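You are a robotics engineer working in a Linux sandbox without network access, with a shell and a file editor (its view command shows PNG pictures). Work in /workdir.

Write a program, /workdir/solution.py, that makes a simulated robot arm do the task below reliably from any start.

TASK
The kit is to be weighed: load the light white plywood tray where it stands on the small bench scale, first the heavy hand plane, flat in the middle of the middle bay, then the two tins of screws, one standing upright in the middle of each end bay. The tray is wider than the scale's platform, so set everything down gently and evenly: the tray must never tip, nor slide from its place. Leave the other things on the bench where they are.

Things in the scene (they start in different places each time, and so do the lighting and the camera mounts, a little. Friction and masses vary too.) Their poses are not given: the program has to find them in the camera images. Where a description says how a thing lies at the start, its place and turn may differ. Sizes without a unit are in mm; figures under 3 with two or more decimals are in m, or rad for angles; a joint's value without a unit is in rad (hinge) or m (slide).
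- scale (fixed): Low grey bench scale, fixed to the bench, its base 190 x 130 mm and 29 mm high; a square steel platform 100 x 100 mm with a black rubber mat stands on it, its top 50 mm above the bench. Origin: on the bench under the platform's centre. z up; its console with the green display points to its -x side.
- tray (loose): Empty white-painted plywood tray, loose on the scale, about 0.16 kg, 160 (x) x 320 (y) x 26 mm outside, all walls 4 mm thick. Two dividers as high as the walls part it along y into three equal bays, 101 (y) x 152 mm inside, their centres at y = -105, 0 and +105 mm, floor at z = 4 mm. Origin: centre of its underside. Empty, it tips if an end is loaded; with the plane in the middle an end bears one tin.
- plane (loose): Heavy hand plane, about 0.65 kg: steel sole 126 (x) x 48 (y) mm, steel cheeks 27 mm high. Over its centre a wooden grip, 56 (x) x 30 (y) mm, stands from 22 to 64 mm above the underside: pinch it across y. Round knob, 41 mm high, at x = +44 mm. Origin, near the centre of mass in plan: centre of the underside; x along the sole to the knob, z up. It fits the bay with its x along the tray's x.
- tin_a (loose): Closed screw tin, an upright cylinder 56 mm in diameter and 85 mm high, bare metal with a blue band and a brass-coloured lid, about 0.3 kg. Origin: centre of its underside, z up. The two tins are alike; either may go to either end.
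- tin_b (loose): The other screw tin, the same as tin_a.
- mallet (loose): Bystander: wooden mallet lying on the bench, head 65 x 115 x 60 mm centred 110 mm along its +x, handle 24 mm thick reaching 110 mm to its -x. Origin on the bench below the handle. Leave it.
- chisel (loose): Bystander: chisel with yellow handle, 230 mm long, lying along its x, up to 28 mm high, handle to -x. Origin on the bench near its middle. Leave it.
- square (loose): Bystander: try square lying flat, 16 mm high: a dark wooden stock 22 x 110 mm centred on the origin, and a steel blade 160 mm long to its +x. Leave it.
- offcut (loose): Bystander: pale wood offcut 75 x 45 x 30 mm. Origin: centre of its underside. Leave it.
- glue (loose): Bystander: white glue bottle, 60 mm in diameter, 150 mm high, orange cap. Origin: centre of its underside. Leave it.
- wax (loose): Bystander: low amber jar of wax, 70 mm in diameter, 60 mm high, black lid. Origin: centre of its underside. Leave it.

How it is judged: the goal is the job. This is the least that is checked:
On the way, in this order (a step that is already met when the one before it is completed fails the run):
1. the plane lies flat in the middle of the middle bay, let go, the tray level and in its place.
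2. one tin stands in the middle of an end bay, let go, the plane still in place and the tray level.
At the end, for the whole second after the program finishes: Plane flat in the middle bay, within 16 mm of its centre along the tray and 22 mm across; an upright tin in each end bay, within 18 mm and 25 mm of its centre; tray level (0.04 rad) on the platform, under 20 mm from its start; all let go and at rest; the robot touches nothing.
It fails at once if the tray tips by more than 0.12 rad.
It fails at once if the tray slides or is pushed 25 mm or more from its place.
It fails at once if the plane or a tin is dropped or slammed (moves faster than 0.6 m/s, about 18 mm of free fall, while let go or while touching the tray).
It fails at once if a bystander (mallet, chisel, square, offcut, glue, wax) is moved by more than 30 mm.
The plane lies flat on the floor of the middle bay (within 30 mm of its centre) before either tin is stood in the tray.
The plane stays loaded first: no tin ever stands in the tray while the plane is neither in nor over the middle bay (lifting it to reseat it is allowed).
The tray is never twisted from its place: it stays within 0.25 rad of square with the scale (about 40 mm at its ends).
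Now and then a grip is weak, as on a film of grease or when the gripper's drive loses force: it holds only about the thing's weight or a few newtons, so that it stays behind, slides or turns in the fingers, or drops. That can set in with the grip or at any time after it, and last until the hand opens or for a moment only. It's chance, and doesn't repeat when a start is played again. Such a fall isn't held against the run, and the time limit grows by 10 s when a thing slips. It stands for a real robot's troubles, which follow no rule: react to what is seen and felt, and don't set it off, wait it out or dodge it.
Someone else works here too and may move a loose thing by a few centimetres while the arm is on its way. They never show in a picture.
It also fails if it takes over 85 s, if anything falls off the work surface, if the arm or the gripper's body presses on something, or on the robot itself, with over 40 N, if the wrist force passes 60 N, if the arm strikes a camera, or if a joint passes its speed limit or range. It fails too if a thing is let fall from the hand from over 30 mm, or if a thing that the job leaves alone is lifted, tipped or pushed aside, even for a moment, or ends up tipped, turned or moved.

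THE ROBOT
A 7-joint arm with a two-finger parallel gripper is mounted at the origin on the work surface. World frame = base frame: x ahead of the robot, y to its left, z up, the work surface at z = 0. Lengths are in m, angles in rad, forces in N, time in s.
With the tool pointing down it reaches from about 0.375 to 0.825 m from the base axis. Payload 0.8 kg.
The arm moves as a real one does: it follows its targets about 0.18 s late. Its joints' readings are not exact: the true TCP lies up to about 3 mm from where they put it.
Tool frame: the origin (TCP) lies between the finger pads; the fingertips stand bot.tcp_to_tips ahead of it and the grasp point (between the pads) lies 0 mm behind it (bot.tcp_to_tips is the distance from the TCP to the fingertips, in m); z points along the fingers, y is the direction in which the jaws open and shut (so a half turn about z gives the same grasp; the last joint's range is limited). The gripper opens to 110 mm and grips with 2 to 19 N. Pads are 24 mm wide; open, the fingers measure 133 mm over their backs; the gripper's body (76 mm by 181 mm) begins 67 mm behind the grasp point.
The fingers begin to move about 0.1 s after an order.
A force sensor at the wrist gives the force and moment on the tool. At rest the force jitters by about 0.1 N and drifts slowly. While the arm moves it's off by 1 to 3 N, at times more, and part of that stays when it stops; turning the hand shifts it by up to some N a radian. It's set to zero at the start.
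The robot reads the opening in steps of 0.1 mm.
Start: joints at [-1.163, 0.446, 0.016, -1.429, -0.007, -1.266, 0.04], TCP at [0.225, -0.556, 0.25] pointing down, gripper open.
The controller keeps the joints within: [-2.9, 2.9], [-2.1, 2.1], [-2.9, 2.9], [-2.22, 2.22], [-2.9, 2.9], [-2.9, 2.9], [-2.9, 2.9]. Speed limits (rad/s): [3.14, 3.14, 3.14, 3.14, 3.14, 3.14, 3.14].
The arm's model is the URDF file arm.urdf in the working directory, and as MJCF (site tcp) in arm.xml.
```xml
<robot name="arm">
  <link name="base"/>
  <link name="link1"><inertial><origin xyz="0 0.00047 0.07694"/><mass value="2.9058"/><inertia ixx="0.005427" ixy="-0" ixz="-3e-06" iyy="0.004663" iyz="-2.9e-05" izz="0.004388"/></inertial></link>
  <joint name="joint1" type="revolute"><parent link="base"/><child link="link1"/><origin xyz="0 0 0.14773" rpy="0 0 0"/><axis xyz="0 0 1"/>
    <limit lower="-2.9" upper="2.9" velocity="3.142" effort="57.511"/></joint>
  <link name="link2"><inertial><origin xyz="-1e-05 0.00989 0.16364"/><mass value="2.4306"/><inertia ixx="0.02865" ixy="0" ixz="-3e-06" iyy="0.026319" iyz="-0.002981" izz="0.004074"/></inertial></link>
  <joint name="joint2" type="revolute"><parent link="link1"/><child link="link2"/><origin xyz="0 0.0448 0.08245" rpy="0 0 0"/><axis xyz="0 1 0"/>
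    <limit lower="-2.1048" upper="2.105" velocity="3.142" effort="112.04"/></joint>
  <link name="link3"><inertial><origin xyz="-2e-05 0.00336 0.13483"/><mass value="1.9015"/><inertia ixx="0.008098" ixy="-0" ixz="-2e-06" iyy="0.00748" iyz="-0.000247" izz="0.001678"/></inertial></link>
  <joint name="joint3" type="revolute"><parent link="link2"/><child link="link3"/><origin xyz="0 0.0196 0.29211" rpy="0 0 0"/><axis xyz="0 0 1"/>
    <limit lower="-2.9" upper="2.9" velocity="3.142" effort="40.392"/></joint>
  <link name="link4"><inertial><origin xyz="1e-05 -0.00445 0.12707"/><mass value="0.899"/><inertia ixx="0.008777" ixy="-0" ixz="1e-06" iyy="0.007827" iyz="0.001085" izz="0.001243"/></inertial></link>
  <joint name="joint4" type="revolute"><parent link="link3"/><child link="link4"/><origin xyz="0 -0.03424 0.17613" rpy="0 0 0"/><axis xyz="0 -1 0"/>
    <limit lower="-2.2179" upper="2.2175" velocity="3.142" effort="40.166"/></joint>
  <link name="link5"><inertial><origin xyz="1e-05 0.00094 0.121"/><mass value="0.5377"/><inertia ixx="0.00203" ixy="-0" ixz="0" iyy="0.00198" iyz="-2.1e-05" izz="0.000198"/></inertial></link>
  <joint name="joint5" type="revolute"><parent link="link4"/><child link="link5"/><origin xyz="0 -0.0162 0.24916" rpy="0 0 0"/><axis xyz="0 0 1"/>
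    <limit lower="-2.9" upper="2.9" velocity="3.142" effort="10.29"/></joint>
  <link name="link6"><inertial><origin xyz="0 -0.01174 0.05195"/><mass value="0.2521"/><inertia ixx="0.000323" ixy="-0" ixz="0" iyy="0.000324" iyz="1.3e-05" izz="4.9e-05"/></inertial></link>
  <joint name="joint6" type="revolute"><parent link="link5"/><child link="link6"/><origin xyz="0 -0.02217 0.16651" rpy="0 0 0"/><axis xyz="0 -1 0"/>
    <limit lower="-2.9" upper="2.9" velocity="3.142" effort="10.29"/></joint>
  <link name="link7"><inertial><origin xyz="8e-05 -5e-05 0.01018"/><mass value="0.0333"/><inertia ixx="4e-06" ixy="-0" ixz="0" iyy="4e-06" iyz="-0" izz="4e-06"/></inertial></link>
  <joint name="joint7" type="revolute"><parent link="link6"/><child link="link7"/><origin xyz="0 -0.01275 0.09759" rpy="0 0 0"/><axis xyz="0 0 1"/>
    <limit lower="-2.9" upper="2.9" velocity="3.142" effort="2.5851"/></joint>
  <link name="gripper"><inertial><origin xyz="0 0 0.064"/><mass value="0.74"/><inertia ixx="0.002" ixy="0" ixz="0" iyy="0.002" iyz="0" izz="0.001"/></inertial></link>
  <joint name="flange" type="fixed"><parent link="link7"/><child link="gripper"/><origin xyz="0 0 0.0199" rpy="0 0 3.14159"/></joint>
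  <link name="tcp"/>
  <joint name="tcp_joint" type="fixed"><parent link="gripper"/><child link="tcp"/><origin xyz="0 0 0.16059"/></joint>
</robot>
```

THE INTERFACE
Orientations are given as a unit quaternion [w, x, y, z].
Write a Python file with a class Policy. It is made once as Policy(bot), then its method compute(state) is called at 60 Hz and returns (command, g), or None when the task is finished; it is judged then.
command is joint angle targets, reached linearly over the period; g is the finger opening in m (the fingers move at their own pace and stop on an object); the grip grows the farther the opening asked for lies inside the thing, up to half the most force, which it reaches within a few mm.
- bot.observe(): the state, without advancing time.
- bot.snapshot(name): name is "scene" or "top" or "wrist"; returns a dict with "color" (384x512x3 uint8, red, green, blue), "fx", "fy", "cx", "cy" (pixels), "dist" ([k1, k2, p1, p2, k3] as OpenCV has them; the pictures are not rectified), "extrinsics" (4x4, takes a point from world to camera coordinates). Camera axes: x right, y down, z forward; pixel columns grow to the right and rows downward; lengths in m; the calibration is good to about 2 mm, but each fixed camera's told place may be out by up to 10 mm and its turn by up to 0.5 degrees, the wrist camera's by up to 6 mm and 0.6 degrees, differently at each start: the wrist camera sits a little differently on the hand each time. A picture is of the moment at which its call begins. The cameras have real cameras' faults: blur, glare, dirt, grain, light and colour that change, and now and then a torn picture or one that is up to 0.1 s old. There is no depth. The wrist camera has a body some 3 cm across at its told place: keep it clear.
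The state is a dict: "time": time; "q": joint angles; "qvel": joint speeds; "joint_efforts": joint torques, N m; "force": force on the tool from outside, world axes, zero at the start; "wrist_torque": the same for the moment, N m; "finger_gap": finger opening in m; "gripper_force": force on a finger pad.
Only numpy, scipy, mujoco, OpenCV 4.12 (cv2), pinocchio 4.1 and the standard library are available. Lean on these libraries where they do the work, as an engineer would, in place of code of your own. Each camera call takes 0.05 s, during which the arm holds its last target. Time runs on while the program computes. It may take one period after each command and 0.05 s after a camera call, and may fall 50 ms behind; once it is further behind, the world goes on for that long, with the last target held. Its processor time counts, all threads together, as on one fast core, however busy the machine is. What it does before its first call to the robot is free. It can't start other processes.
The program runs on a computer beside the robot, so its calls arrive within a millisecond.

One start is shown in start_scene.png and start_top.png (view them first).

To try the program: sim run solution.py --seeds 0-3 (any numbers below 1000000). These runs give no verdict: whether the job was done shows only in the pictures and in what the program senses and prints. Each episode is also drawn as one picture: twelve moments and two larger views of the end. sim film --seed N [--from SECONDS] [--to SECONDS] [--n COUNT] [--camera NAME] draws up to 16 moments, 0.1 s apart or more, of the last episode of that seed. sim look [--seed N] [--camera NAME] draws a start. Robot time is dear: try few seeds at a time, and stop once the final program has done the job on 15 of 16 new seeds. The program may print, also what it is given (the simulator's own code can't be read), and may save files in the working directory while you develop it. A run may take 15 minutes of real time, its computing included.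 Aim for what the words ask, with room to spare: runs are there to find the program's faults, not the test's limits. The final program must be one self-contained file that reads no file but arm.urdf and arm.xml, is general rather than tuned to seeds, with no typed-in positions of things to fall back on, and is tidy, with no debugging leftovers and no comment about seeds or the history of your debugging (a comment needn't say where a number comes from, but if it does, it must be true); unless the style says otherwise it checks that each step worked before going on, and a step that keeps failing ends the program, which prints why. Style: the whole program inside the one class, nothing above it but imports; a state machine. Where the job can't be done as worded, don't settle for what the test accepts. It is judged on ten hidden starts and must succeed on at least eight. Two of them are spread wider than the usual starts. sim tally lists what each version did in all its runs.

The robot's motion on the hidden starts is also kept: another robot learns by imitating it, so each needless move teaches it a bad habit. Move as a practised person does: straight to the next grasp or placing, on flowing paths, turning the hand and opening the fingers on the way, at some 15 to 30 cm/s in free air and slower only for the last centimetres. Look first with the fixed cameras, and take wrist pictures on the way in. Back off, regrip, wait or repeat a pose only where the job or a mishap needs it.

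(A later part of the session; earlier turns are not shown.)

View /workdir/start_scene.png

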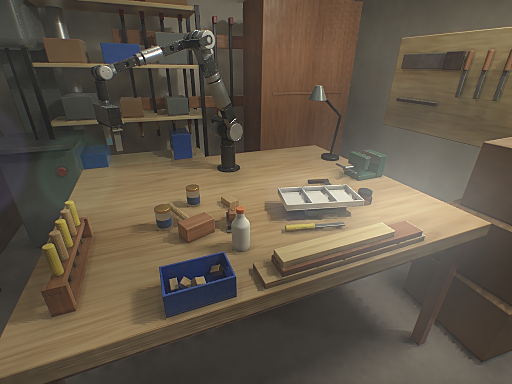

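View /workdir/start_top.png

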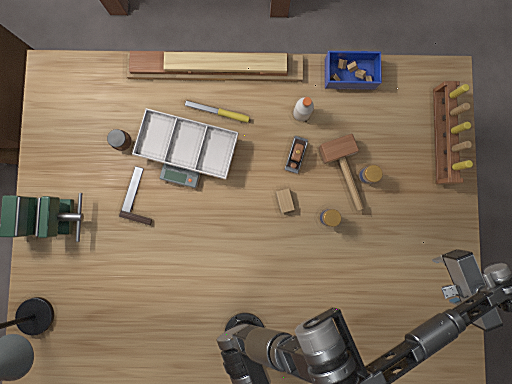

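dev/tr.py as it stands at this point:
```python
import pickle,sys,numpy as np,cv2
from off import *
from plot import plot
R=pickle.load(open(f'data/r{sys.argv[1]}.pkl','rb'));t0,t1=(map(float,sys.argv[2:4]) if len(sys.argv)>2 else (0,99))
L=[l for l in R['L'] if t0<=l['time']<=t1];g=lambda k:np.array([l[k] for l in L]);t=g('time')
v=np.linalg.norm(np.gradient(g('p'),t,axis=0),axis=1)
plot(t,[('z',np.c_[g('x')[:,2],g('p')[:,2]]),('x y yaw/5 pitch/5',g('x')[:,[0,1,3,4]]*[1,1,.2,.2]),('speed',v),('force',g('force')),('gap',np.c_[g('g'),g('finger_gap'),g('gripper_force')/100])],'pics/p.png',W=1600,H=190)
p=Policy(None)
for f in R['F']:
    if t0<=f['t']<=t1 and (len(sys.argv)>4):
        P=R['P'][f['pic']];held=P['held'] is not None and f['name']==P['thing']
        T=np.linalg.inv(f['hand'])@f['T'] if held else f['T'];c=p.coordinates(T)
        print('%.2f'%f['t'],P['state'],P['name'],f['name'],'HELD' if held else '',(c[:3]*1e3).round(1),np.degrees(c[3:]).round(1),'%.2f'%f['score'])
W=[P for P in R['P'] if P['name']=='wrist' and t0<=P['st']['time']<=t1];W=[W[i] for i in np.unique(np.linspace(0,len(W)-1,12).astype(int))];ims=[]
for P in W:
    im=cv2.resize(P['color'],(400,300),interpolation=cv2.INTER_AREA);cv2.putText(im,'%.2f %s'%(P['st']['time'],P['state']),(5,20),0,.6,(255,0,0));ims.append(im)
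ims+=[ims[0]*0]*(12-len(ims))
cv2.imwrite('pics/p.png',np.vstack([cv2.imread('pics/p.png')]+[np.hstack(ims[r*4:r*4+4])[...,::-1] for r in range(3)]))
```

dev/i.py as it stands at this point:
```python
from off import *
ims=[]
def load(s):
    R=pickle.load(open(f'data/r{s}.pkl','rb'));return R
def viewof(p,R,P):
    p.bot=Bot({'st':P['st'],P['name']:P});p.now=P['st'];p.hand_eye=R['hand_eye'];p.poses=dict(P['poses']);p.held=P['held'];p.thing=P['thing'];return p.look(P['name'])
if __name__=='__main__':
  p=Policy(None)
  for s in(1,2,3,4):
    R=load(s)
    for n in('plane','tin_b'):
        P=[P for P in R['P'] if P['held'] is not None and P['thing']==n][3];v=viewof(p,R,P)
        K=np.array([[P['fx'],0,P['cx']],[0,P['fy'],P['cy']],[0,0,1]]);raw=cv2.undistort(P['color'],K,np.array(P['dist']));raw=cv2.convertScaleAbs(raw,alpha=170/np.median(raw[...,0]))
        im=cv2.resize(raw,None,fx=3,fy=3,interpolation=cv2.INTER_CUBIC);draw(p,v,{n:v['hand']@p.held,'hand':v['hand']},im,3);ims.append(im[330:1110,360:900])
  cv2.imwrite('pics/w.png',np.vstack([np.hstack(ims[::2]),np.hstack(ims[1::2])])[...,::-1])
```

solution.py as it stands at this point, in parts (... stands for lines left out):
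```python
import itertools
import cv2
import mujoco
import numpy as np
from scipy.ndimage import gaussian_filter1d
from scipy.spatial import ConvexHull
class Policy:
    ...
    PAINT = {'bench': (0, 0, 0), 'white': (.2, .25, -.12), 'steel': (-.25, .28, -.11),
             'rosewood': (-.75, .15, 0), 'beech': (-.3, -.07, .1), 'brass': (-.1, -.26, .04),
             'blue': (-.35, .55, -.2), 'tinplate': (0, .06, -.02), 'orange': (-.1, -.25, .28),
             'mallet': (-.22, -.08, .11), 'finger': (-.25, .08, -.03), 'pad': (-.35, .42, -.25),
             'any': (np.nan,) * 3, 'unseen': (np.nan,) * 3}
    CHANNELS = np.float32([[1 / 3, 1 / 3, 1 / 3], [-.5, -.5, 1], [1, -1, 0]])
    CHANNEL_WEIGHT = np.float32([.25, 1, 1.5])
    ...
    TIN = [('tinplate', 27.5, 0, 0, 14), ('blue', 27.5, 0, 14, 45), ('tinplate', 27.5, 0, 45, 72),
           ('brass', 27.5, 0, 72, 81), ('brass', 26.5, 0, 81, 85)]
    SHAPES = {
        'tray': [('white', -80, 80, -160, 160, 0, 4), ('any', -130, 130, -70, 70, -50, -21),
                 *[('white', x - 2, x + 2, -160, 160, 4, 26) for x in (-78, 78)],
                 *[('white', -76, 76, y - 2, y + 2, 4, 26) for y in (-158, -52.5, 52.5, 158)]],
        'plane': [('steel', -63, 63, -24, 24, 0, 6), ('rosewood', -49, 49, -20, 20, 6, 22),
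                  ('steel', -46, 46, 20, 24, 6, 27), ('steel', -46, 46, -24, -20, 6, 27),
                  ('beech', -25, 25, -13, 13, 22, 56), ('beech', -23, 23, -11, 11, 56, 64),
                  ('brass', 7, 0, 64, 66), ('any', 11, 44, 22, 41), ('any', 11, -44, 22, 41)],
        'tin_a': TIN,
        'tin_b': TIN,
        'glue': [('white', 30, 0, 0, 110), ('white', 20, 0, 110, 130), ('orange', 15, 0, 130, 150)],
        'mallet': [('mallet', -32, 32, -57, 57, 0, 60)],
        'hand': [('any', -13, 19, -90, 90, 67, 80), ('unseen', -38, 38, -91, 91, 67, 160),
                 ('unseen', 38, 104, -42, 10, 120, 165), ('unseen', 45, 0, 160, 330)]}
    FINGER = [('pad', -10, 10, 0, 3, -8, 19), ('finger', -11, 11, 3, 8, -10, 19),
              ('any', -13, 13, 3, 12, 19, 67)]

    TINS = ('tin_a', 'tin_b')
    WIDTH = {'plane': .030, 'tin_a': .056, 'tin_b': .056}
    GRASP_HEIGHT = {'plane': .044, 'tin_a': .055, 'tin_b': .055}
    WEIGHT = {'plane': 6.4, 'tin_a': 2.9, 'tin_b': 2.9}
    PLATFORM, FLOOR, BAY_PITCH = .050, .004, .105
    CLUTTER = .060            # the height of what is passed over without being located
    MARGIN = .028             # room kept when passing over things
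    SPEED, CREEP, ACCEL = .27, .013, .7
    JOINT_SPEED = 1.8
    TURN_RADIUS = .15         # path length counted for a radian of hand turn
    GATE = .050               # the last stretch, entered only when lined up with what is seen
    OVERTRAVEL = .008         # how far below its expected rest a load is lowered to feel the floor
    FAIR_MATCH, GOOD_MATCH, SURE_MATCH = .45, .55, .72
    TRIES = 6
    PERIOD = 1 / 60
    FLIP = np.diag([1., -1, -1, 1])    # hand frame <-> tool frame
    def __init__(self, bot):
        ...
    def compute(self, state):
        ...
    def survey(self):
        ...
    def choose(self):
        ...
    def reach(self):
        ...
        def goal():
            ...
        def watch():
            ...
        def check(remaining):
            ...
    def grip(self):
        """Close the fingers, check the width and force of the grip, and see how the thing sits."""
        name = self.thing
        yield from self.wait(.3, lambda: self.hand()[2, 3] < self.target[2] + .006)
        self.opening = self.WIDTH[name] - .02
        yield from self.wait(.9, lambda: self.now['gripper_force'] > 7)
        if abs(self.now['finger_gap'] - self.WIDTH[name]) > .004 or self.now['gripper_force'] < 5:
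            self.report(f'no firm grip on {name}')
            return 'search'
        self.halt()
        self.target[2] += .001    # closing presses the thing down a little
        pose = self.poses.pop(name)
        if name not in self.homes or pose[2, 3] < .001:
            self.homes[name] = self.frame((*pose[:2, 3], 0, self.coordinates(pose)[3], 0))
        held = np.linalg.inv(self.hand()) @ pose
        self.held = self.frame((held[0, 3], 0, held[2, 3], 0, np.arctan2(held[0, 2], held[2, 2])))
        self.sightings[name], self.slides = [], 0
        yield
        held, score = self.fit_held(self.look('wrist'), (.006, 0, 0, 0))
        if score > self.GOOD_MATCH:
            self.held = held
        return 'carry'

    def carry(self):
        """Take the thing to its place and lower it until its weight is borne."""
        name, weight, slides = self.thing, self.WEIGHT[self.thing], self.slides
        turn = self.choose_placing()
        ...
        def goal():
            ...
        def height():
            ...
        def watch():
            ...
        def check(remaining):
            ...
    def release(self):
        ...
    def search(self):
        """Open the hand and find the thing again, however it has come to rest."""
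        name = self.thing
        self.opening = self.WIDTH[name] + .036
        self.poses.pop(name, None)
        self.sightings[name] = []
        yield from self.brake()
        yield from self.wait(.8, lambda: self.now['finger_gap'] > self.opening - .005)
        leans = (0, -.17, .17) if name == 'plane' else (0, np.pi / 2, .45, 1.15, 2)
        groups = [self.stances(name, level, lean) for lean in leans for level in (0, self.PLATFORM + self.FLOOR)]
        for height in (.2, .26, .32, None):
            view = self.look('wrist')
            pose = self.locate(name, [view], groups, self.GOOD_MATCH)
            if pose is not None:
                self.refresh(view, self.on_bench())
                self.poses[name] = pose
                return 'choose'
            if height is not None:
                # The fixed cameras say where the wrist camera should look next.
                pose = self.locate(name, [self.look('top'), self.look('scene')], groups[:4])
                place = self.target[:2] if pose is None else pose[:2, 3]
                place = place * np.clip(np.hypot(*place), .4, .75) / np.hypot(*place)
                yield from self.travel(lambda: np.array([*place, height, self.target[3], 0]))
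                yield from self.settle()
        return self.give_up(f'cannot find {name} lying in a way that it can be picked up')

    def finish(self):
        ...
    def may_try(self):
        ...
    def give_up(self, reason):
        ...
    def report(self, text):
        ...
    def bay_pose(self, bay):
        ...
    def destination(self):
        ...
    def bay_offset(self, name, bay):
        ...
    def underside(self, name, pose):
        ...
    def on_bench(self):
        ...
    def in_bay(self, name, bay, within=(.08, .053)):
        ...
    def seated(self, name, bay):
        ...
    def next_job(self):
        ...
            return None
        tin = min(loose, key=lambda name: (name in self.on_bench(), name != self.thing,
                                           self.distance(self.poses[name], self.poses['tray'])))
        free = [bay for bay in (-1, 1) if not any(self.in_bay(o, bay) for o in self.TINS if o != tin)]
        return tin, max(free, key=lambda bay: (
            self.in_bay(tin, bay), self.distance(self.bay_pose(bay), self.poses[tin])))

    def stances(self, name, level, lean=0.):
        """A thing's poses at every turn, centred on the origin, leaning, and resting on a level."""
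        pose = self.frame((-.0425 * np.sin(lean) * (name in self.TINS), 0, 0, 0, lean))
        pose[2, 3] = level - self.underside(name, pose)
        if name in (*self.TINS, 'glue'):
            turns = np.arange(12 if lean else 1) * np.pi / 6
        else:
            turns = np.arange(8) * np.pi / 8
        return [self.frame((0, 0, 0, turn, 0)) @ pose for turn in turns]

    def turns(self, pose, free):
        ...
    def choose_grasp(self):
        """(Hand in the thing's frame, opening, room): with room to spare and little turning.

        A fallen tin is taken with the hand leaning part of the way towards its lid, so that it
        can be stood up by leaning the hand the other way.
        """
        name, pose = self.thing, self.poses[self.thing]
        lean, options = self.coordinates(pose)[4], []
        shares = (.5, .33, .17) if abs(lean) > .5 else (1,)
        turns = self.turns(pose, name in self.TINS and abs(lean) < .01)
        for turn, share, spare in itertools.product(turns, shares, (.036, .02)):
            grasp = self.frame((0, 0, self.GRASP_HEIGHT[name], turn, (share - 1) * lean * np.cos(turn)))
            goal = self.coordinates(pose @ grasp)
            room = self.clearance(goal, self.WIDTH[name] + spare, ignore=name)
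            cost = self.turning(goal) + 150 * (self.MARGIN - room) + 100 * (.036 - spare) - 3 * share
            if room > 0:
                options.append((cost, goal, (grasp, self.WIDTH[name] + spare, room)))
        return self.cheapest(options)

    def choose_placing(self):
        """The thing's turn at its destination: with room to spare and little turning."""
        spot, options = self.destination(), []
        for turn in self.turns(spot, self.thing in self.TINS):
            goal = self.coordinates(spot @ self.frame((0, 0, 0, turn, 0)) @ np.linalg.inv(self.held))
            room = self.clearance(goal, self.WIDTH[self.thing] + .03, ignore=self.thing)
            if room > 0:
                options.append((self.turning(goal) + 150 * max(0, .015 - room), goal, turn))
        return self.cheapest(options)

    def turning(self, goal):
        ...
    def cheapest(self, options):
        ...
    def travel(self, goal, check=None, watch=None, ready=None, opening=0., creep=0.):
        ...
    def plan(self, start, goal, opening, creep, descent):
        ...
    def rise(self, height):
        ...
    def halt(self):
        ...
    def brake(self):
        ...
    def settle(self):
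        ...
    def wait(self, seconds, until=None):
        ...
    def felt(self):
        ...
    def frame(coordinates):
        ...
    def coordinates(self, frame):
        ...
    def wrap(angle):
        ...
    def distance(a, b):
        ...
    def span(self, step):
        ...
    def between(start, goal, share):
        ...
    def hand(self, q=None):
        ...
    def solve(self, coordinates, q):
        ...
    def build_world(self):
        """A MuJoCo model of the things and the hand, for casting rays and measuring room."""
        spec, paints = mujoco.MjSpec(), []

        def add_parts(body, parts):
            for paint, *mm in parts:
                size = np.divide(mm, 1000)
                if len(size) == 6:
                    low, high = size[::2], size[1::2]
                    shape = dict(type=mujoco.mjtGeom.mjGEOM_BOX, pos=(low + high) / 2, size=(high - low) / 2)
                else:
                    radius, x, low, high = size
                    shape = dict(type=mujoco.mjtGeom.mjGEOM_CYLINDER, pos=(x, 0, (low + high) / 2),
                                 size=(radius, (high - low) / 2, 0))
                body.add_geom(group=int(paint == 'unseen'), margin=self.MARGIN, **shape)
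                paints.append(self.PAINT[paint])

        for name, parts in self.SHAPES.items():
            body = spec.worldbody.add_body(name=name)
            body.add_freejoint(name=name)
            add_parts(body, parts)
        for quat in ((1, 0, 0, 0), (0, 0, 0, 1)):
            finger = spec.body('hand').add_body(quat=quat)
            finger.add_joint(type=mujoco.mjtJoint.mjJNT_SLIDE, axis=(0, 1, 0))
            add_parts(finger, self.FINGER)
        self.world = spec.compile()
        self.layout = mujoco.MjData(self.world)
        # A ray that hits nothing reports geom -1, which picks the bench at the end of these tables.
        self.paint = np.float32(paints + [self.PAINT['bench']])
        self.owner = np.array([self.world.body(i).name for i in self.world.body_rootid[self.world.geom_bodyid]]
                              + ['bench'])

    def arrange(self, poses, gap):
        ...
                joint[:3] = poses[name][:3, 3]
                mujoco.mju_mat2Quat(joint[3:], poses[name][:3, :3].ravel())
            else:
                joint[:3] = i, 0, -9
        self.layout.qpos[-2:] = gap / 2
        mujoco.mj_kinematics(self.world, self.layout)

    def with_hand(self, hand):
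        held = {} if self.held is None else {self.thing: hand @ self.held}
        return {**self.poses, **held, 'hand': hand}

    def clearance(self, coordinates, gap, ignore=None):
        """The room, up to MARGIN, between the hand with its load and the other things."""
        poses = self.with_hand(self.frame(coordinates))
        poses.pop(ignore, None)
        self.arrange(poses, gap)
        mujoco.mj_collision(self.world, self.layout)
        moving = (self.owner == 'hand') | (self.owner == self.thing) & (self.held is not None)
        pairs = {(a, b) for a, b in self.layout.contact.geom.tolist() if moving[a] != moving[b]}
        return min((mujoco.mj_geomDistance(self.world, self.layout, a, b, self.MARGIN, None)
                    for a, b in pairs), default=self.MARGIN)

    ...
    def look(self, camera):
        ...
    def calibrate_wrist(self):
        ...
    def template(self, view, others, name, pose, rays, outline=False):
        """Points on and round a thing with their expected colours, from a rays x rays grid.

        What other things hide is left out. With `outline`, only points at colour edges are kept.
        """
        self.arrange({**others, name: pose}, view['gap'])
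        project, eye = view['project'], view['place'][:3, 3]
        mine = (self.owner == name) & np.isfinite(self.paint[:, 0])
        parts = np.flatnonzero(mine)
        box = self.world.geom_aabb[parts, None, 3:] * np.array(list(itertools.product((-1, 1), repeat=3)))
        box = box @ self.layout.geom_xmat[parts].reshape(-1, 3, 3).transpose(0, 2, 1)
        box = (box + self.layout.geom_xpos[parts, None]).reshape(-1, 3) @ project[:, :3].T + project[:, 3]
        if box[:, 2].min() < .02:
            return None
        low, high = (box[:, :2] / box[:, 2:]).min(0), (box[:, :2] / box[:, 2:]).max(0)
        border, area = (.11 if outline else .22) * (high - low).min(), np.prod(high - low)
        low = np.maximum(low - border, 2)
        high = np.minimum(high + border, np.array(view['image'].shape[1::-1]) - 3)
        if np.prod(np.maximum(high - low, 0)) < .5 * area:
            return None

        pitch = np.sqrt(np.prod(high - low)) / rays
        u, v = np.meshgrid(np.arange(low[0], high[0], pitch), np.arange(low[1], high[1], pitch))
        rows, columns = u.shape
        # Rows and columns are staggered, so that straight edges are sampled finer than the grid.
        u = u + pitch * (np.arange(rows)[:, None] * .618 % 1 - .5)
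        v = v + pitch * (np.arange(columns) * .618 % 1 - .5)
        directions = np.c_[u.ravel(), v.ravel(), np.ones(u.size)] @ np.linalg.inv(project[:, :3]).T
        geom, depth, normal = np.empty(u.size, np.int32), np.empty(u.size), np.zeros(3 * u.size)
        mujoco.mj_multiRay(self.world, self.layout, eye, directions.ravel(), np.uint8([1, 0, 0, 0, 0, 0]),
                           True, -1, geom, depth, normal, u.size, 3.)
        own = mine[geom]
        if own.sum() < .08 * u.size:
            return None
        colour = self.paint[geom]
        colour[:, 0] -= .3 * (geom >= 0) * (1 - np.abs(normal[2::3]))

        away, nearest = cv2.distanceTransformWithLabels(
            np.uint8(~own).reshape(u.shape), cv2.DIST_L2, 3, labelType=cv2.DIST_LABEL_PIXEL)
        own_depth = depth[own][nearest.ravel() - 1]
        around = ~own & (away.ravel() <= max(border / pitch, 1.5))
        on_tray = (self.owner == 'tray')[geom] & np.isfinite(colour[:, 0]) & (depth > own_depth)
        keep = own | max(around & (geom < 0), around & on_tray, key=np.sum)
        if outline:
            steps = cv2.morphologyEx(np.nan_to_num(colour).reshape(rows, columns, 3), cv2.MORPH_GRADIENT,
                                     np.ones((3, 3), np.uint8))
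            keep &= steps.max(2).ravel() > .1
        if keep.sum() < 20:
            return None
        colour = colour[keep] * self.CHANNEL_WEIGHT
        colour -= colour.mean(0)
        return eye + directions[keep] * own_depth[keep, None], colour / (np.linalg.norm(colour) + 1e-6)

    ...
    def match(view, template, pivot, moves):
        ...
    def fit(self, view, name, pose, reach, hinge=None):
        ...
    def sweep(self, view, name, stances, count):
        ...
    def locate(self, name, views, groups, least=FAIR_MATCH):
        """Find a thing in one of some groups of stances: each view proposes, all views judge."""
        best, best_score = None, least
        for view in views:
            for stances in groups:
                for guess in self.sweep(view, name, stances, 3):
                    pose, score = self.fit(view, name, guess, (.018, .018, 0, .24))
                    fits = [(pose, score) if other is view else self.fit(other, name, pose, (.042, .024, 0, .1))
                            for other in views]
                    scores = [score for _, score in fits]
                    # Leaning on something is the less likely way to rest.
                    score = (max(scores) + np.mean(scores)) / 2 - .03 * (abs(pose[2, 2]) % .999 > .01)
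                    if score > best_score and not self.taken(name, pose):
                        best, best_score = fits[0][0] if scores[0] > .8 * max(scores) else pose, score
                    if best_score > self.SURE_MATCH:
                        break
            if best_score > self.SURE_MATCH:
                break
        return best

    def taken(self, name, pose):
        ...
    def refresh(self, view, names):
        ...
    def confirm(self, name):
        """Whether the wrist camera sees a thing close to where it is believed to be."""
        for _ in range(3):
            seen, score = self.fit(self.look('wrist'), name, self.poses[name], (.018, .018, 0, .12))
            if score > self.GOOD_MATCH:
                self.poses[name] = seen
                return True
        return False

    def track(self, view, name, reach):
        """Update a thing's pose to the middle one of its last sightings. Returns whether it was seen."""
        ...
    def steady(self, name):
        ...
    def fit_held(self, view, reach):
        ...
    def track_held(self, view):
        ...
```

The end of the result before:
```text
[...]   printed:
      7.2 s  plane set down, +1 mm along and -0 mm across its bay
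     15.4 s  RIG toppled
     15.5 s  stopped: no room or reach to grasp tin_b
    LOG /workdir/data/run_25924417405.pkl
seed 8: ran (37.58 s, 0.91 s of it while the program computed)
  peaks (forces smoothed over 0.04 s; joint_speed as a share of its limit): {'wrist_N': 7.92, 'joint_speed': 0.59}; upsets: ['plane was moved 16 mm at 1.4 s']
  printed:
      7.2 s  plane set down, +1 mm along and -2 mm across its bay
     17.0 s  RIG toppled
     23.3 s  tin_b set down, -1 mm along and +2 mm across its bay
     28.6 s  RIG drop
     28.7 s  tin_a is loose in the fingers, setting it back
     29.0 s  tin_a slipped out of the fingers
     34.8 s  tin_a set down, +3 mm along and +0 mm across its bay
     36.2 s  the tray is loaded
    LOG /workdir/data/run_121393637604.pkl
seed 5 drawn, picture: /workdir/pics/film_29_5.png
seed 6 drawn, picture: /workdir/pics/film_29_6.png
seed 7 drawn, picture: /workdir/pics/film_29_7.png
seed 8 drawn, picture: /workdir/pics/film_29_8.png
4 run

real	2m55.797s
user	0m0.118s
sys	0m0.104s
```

```bash
cd /workdir; export OMP_NUM_THREADS=1; python dev/tr.py 6 17.5 25.5 v | grep -v 'top'|awk '$NF>0.5'; cp pics/p.png pics/p1.png; echo; python dev/tr.py 7 15 21 v|awk '$NF>0.5';  python dev/tr.py 5 16 36
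```

View /workdir/pics/p1.png

View /workdir/pics/film_29_7.png

View /workdir/pics/p.png

```text
17.83 search wrist tin_b  [510.6 -33.8   0. ] [ 0. -0.] 0.52
17.83 search wrist tin_b  [506.1 -40.4  28. ] [-55.  90.] 0.74
17.83 search wrist tin_b  [518.1 -57.5  12.2] [117.8  25.8] 0.66
17.83 search wrist tin_b  [534.6 -81.9  25.6] [125.   65.9] 0.75
17.83 search wrist tin_b  [500.2 -47.8  60.8] [-41.3 114.6] 0.66
18.09 reach wrist tin_b  [508.3 -38.8  28. ] [-61.4  90. ] 0.77
18.31 reach wrist tin_b  [509.9 -38.2  28. ] [-63.7  90. ] 0.78
18.52 reach wrist tin_b  [510.7 -37.4  28. ] [-65.7  90. ] 0.77
18.74 reach wrist tin_b  [509.6 -38.5  28. ] [-62.7  90. ] 0.69
21.52 carry wrist tray  [577.8 256.4  50. ] [ 9.7 -0. ] 0.72
21.74 carry wrist tray  [578.5 253.3  50. ] [ 9.7 -0. ] 0.77
21.96 carry wrist tray  [578.9 253.1  50. ] [10. -0.] 0.77
22.18 carry wrist tray  [579.2 252.5  50. ] [10.2 -0. ] 0.76
22.39 carry wrist tray  [578.2 252.7  50. ] [11. -0.] 0.82
22.61 carry wrist tray  [578.9 252.7  50. ] [10.9 -0. ] 0.81
24.26 carry wrist tray  [581.3 251.5  50. ] [ 9.8 -0. ] 0.81
24.48 carry wrist tray  [576.7 250.8  50. ] [12.4 -0. ] 0.74
24.69 carry wrist tray  [581.3 252.9  50. ] [10.5 -0. ] 0.80
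24.91 carry wrist tray  [581.6 250.9  50. ] [ 9.5 -0. ] 0.81

15.47 search wrist tin_b  [478.8 -77.5   0. ] [ 0. -0.] 0.51
15.47 search wrist tin_b  [505.  -79.6  28. ] [95. 90.] 0.73
15.47 search wrist tin_b  [563.8  49.1  82. ] [-69.2  90. ] 0.57
15.47 search wrist tin_b  [504.2 -53.3  12.2] [-137.    25.8] 0.67
15.47 search wrist tin_b  [502.9 -78.6  60.8] [ 79.7 114.6] 0.73
15.47 search wrist tin_b  [560.3  53.8 114.8] [-61.  114.6] 0.52
```

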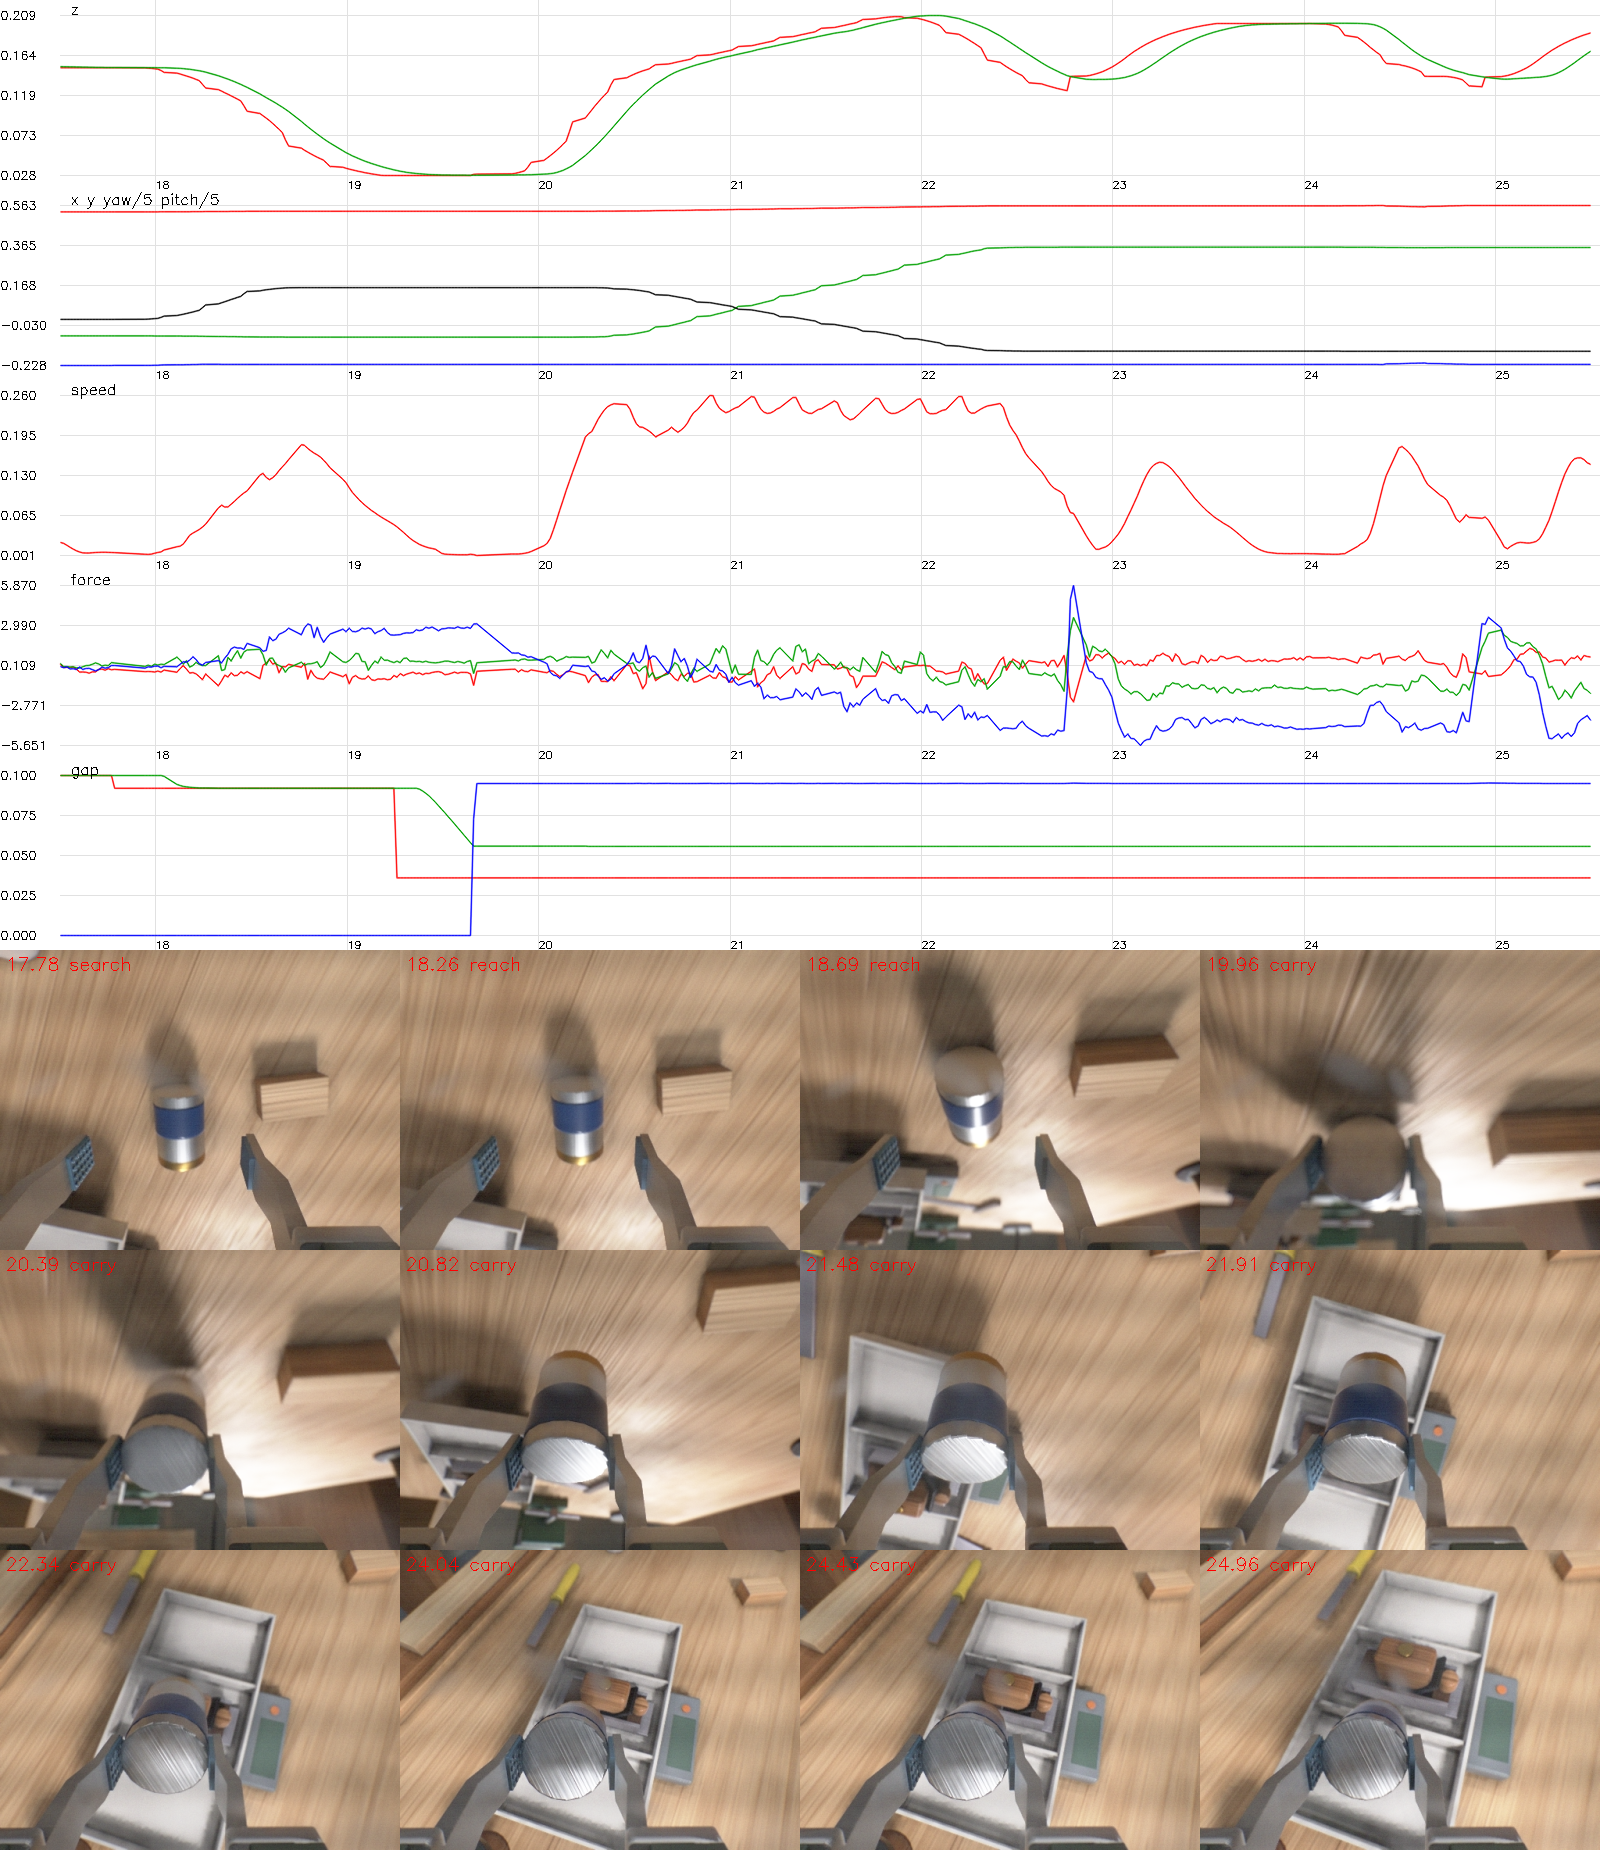

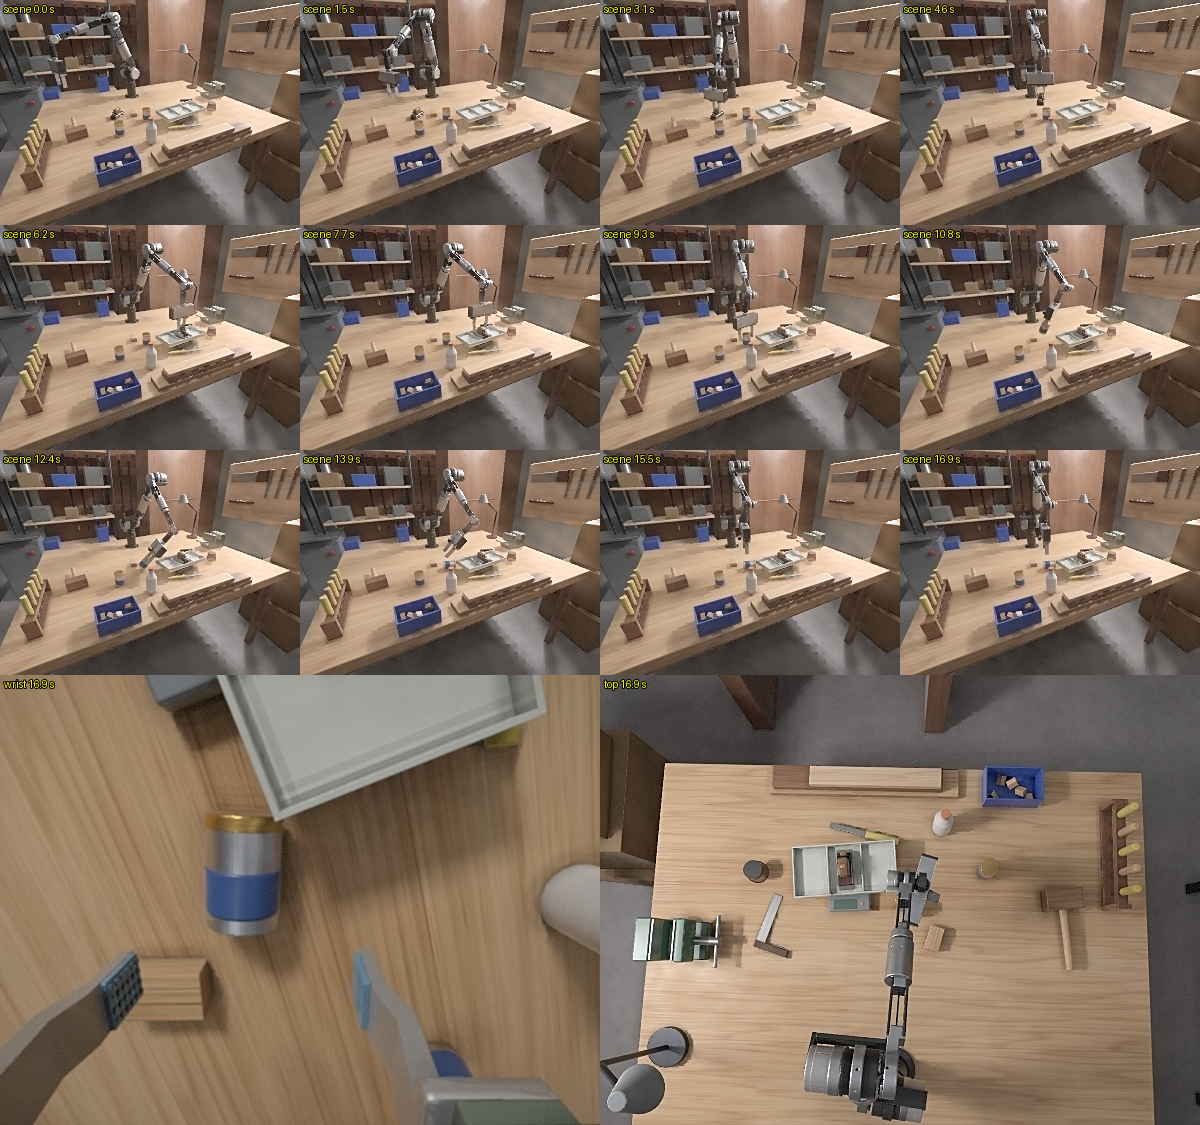

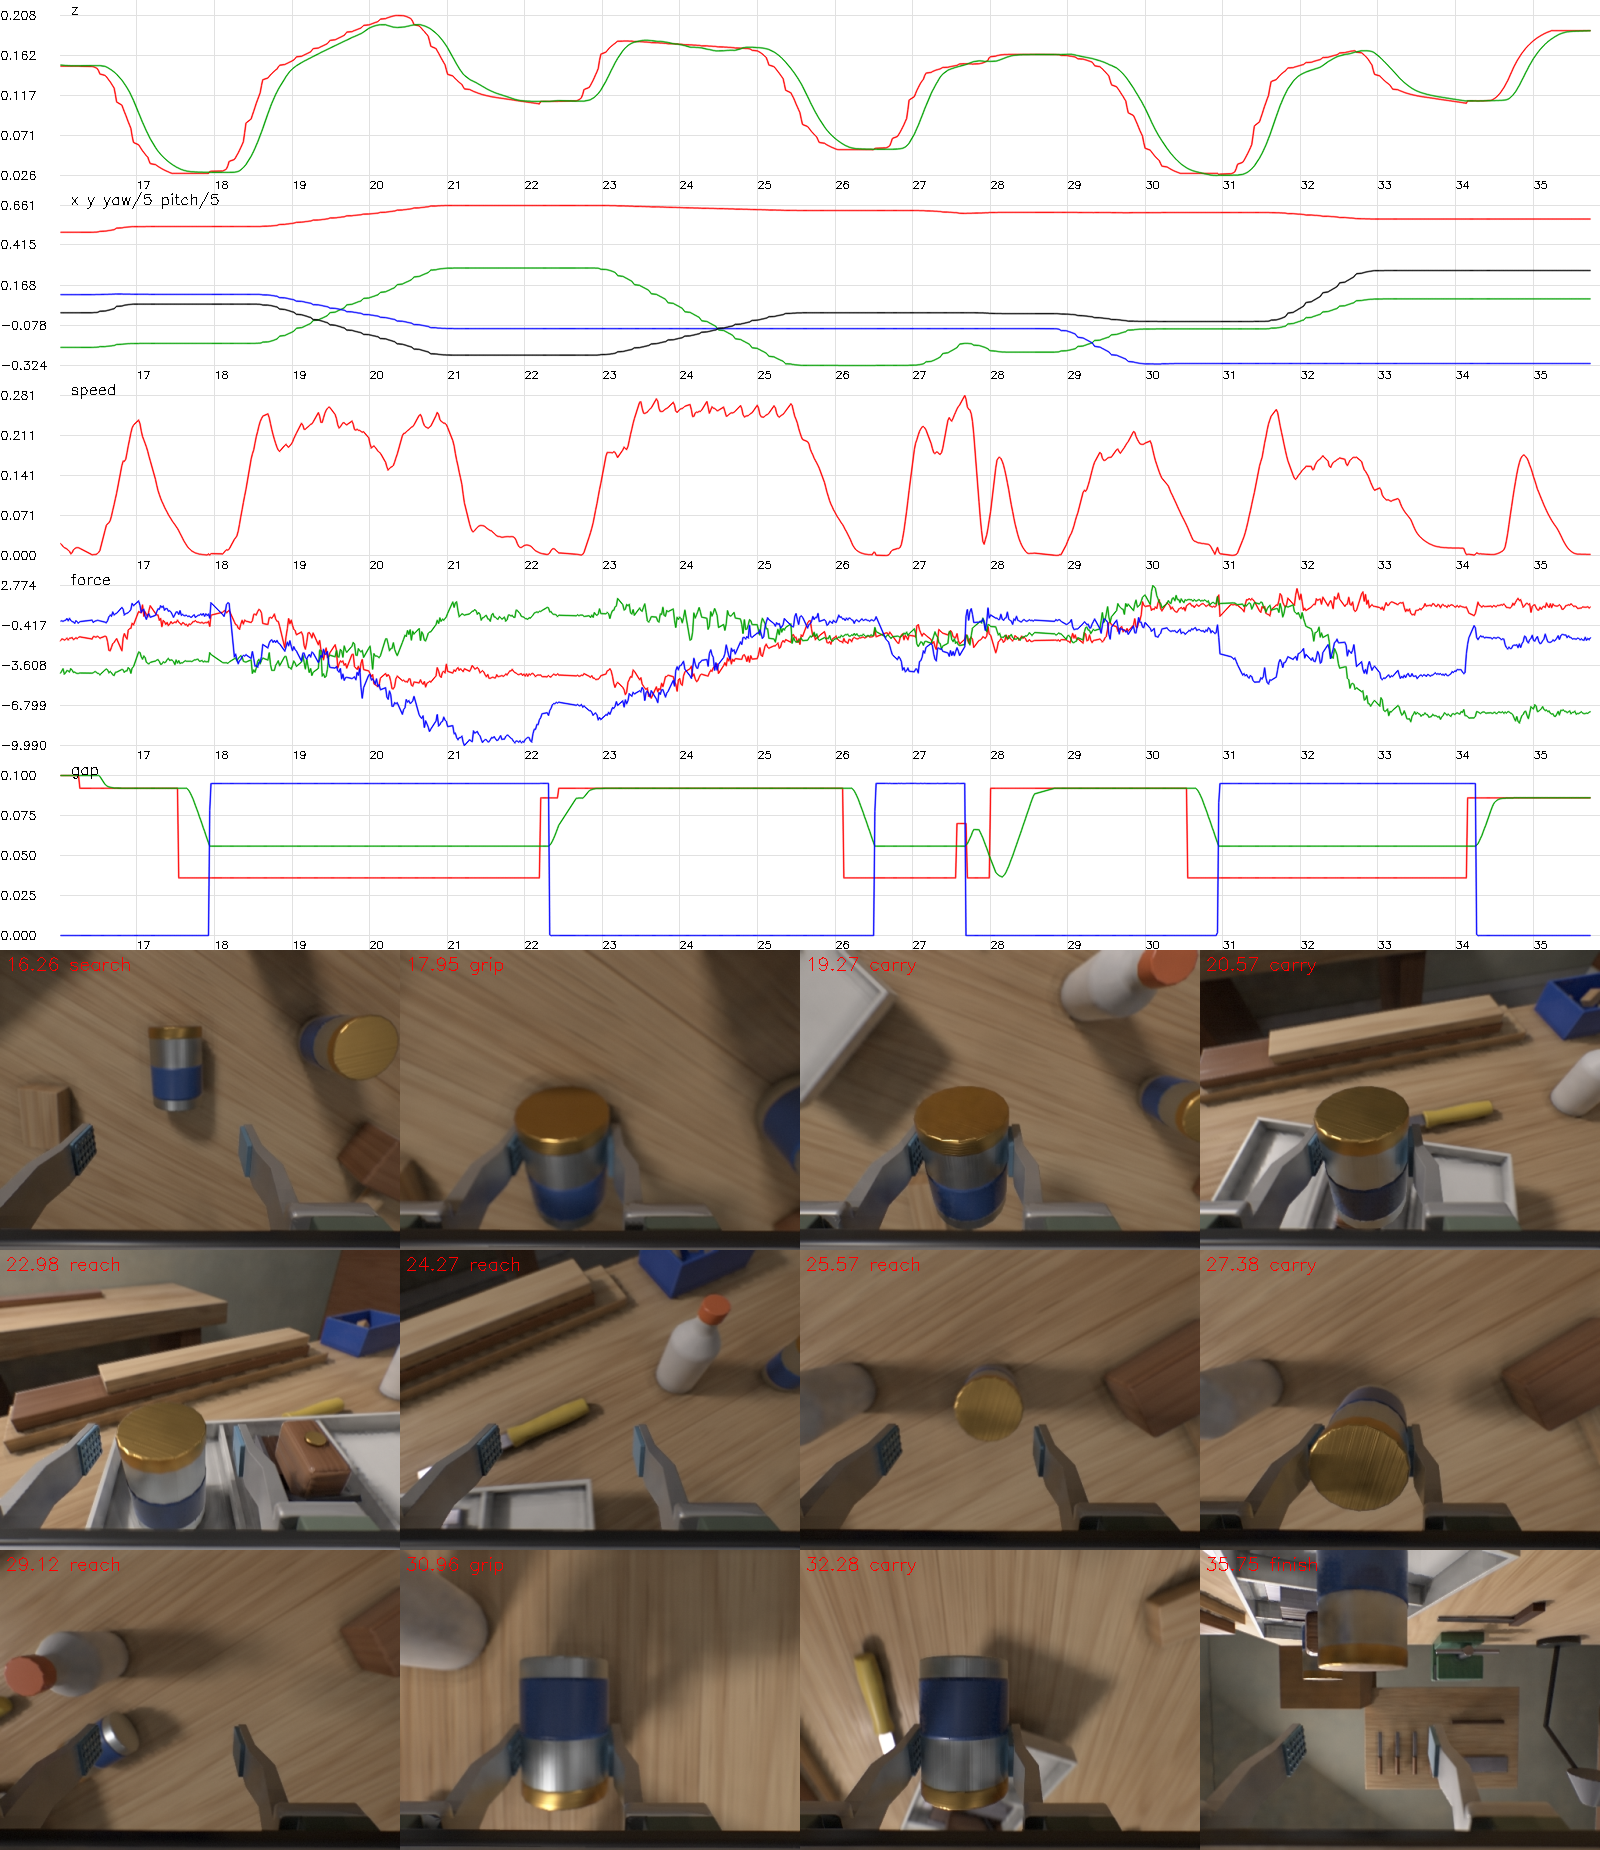

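```bash
cd /workdir; python - <<'E'
s=open('solution.py').read()
def rep(a,b):
    global s
    assert s.count(a)==1,a
    s=s.replace(a,b)
def between(a,b,new):
    global s
    i=s.index(a);j=s.index(b,i);s=s[:i]+new+s[j:]
rep("""        colour = self.paint[geom]
        colour[:, 0] -= .3 * (geom >= 0) * (1 - np.abs(normal[2::3]))
""","""        # Bare tinplate mirrors the bench from its sides, but looks grey where it faces up.
        colour, upward = self.paint[geom], np.abs(normal[2::3])
        colour[(self.finish_of[geom] == 'tinplate') & (upward > .7)] = self.PAINT['steel']
        colour[:, 0] -= .3 * (geom >= 0) * (1 - upward)
""".replace('finish_of','paint_name'))
rep("paints.append(self.PAINT[paint])","paints.append(paint)")
rep("""        self.paint = np.float32(paints + [self.PAINT['bench']])
""","""        self.paint_name = np.array(paints + ['bench'])
        self.paint = np.float32([self.PAINT[paint] for paint in self.paint_name])
""")
between("        parts = np.flatnonzero(mine)","        if box[:, 2].min()","        box = self.corners(mine) @ project[:, :3].T + project[:, 3]\n")
rep("""    def with_hand(self""",'''    def corners(self, parts):
        """The corners of the boxes round the chosen parts, as last arranged."""
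        geoms = np.flatnonzero(parts)
        local = self.world.geom_aabb[geoms, None, 3:] * (2 * np.indices((2, 2, 2)).reshape(3, 8).T - 1)
        turned = local @ self.layout.geom_xmat[geoms].reshape(-1, 3, 3).transpose(0, 2, 1)
        return (turned + self.layout.geom_xpos[geoms, None]).reshape(-1, 3)

    def with_hand(self''')
rep("""        return min((mujoco.mj_geomDistance(self.world, self.layout, a, b, self.MARGIN, None)
                    for a, b in pairs), default=self.MARGIN)
""","""        rooms = [mujoco.mj_geomDistance(self.world, self.layout, a, b, self.MARGIN, None) for a, b in pairs]
        over_bench = self.corners(self.paint_name == 'unseen')[:, 2].min() - self.BODY_HEIGHT
        return min(self.MARGIN, over_bench, *rooms)
""")
rep("""    MARGIN = .028 ""","""    BODY_HEIGHT = .045        # the lowest that the body and camera of a leaning hand may go
    MARGIN = .028 """)
between("        lean, options = self.coordinates(pose)[4], []","    def choose_placing",'''        lean, options = self.coordinates(pose)[4], []
        best_height = self.GRASP_HEIGHT[name]
        if abs(lean) > .5:
            # Turned half round, the camera goes down as the tin is stood up, which leaves less choice.
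            ways = [(turn, share, height) for turn, shares in ((0, (.5, .33, .17, 0)), (np.pi, (.5, .33)))
                    for share in shares for height in (best_height, best_height - .013)]
        else:
            ways = [(turn, 1, best_height) for turn in self.turns(pose, name in self.TINS and abs(lean) < .01)]
        for (turn, share, height), spare in itertools.product(ways, (.036, .02)):
            grasp = self.frame((0, 0, height, turn, (share - 1) * lean * np.cos(turn)))
            goal = self.coordinates(pose @ grasp)
            room = self.clearance(goal, self.WIDTH[name] + spare, ignore=name)
            cost = self.turning(goal) + 150 * (self.MARGIN - room) - 100 * spare - 30 * height - 5 * share
            if room > 0:
                options.append((cost, goal, (grasp, self.WIDTH[name] + spare, room)))
        return self.cheapest(options)

''')
between("    def stances(","    def turns",'''    def stances(self, name, level, lean=0., first_turn=0.):
        """A thing's poses over half a turn, centred on the origin, leaning, and resting on a level."""
        pose = self.frame((-.0425 * np.sin(lean) * (name in self.TINS), 0, 0, 0, lean))
        pose[2, 3] = level - self.underside(name, pose)
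        count = 1 if name in (*self.TINS, 'glue') and not lean else 8
        return [self.frame((0, 0, 0, first_turn + i * np.pi / 8, 0)) @ pose for i in range(count)]

''')
between("        leans = (0, -.17","        for height in (.2",'''        leans = (.17,) if name == 'plane' else (np.pi / 2, .45, 1.15, 2)
        groups = [self.stances(name, level, *way) for way in [(0, 0), *itertools.product(leans, (0, np.pi))]
                  for level in (0, self.PLATFORM + self.FLOOR)]
''')
rep("groups[:4])","groups[:6])")
rep("""        if score > self.GOOD_MATCH:
            self.held = held
        return 'carry'
""","""        if score > self.GOOD_MATCH:
            self.held = held
        elif pose[2, 2] < .9:
            self.report(f'{name} does not lie in the fingers as expected')
            self.held = None
            return 'search'
        return 'carry'
""")
rep("score = (max(scores) + np.mean(scores)) / 2 - .03 * (abs(pose[2, 2]) % .999 > .01)","score = (max(scores) + np.mean(scores)) / 2 - .04 * (.01 < abs(pose[2, 2]) < .999)")
open('solution.py','w').write(s)
E
cat > dev/o.py <<'E'
from i import *
for s in sys.argv[1:]:
  R=load(s)
  for P in R['P']:
    if P['state']!='search' or P['name']!='wrist':continue
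    p=Policy(None);v=viewof(p,R,P);p.q=P['st']['q'].copy();p.target=p.coordinates(p.hand());p.opening=.092;p.now=dict(p.now,finger_gap=.092);p.bot.D['st']=p.now
    log=[];f=p.fit
    def fit(*a):
        r=f(*a)
        if a[1]==p.thing:log.append((r[1],np.degrees(p.coordinates(r[0])[3:]).round()))
        return r
    p.fit=fit;t0=time.process_time()
    try:next(p.search());print('not found')
    except StopIteration:
        log.sort(key=lambda x:-x[0]);c=p.choose_grasp()
        print(s,'%.1f'%P['st']['time'],'t%.2f'%(time.process_time()-t0),p.coordinates(p.poses[p.thing]),['%.2f %s'%l for l in log[:4]],c and (p.coordinates(p.poses[p.thing]@c[0]),c[1:]))
        if c:
            p.target=p.coordinates(p.poses.pop(p.thing)@c[0]);p.held=np.linalg.inv(c[0])
            for k in range(30):p.q=p.solve(p.coordinates(p.hand())*(1-min(1,k/20))+p.target*min(1,k/20),p.q)
            for p.bay in(-1,1):print('    place',p.choose_placing())
E
export OMP_NUM_THREADS=1; python dev/o.py 5 6 7 8 10 12
```

```text
5 16.3 t0.62 [ 0.485 -0.219  0.028  0.578  1.571] ['0.87 [33. 90.]', '0.79 [ 34. 115.]', '0.79 [30. 66.]', '0.75 [-138.   90.]'] (array([ 0.531, -0.189,  0.028,  0.578,  0.518]), (0.092, 0.021603770089913474))
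    place 3.428811947888234
    place -1.8071758080947542
5 28.6 t0.63 [ 0.617 -0.156  0.028  1.555  1.571] ['0.82 [89. 90.]', '0.71 [121.  66.]', '0.69 [-93.  66.]', '0.68 [-95. 115.]'] (array([ 0.618, -0.101,  0.028, -1.587, -0.518]), (0.092, np.float64(0.02237088206692732)))
    place 5.984779488080579
    place 5.1121148620834145
6 17.8 t0.57 [ 0.52  -0.091  0.028  1.615  1.571] ['0.75 [93. 90.]', '0.74 [-228.   66.]', '0.73 [-87.  66.]', '0.70 [-113.   90.]'] (array([ 0.517, -0.036,  0.028, -1.526, -0.518]), (0.092, np.float64(0.022370882066927333)))
    place 1.4411661508974483
    place 3.011962477692345
7 15.4 t0.75 [ 0.495 -0.074  0.028  1.222  1.571] ['0.85 [70. 90.]', '0.77 [ 80. 115.]', '0.75 [-104.  115.]', '0.74 [95. 66.]'] (array([ 0.513, -0.022,  0.028,  1.222, -0.   ]), (0.092, 0.019000000000000017))
    place None
    place 4.5946084986361075
8 17.0 t0.57 [ 0.555 -0.263  0.028 -3.565  1.571] ['0.83 [-204.   90.]', '0.78 [-200.   66.]', '0.73 [138.  66.]', '0.71 [-194.  115.]'] (array([ 0.505, -0.24 ,  0.028, -0.423, -0.518]), (0.092, np.float64(0.022370882066927347)))
    place 2.6047856535897926
    place 2.9538515039886586
8 29.5 t0.62 [ 0.596 -0.128  0.028  1.615  1.571] ['0.83 [93. 90.]', '0.75 [-79.  66.]', '0.75 [-63.  90.]', '0.69 [-102.  115.]'] (array([ 0.594, -0.073,  0.028,  1.615,  0.267]), (0.092, 0.028))
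    place 1.5071666857211727
    place 5.521423965308131
10 4.4 t0.23 [ 0.427 -0.219  0.     0.453 -0.   ] ['0.80 [26. -0.]', '0.71 [206.  10.]', '0.69 [28. 10.]'] (array([ 0.427, -0.219,  0.044,  0.453, -0.   ]), (0.066, 0.026502924332155762))
    place 3.141592653589793
    place 3.141592653589793
12 19.5 t0.62 [ 0.492 -0.352  0.     0.    -0.   ] ['0.86 [ 0. -0.]', '0.63 [-5. 26.]', '0.63 [-19.  26.]', '0.58 [47. 66.]'] (array([ 0.492, -0.352,  0.055, -0.291, -0.   ]), (0.092, 0.028))
    place 3.490492333446428
    place 3.490492333446428
```

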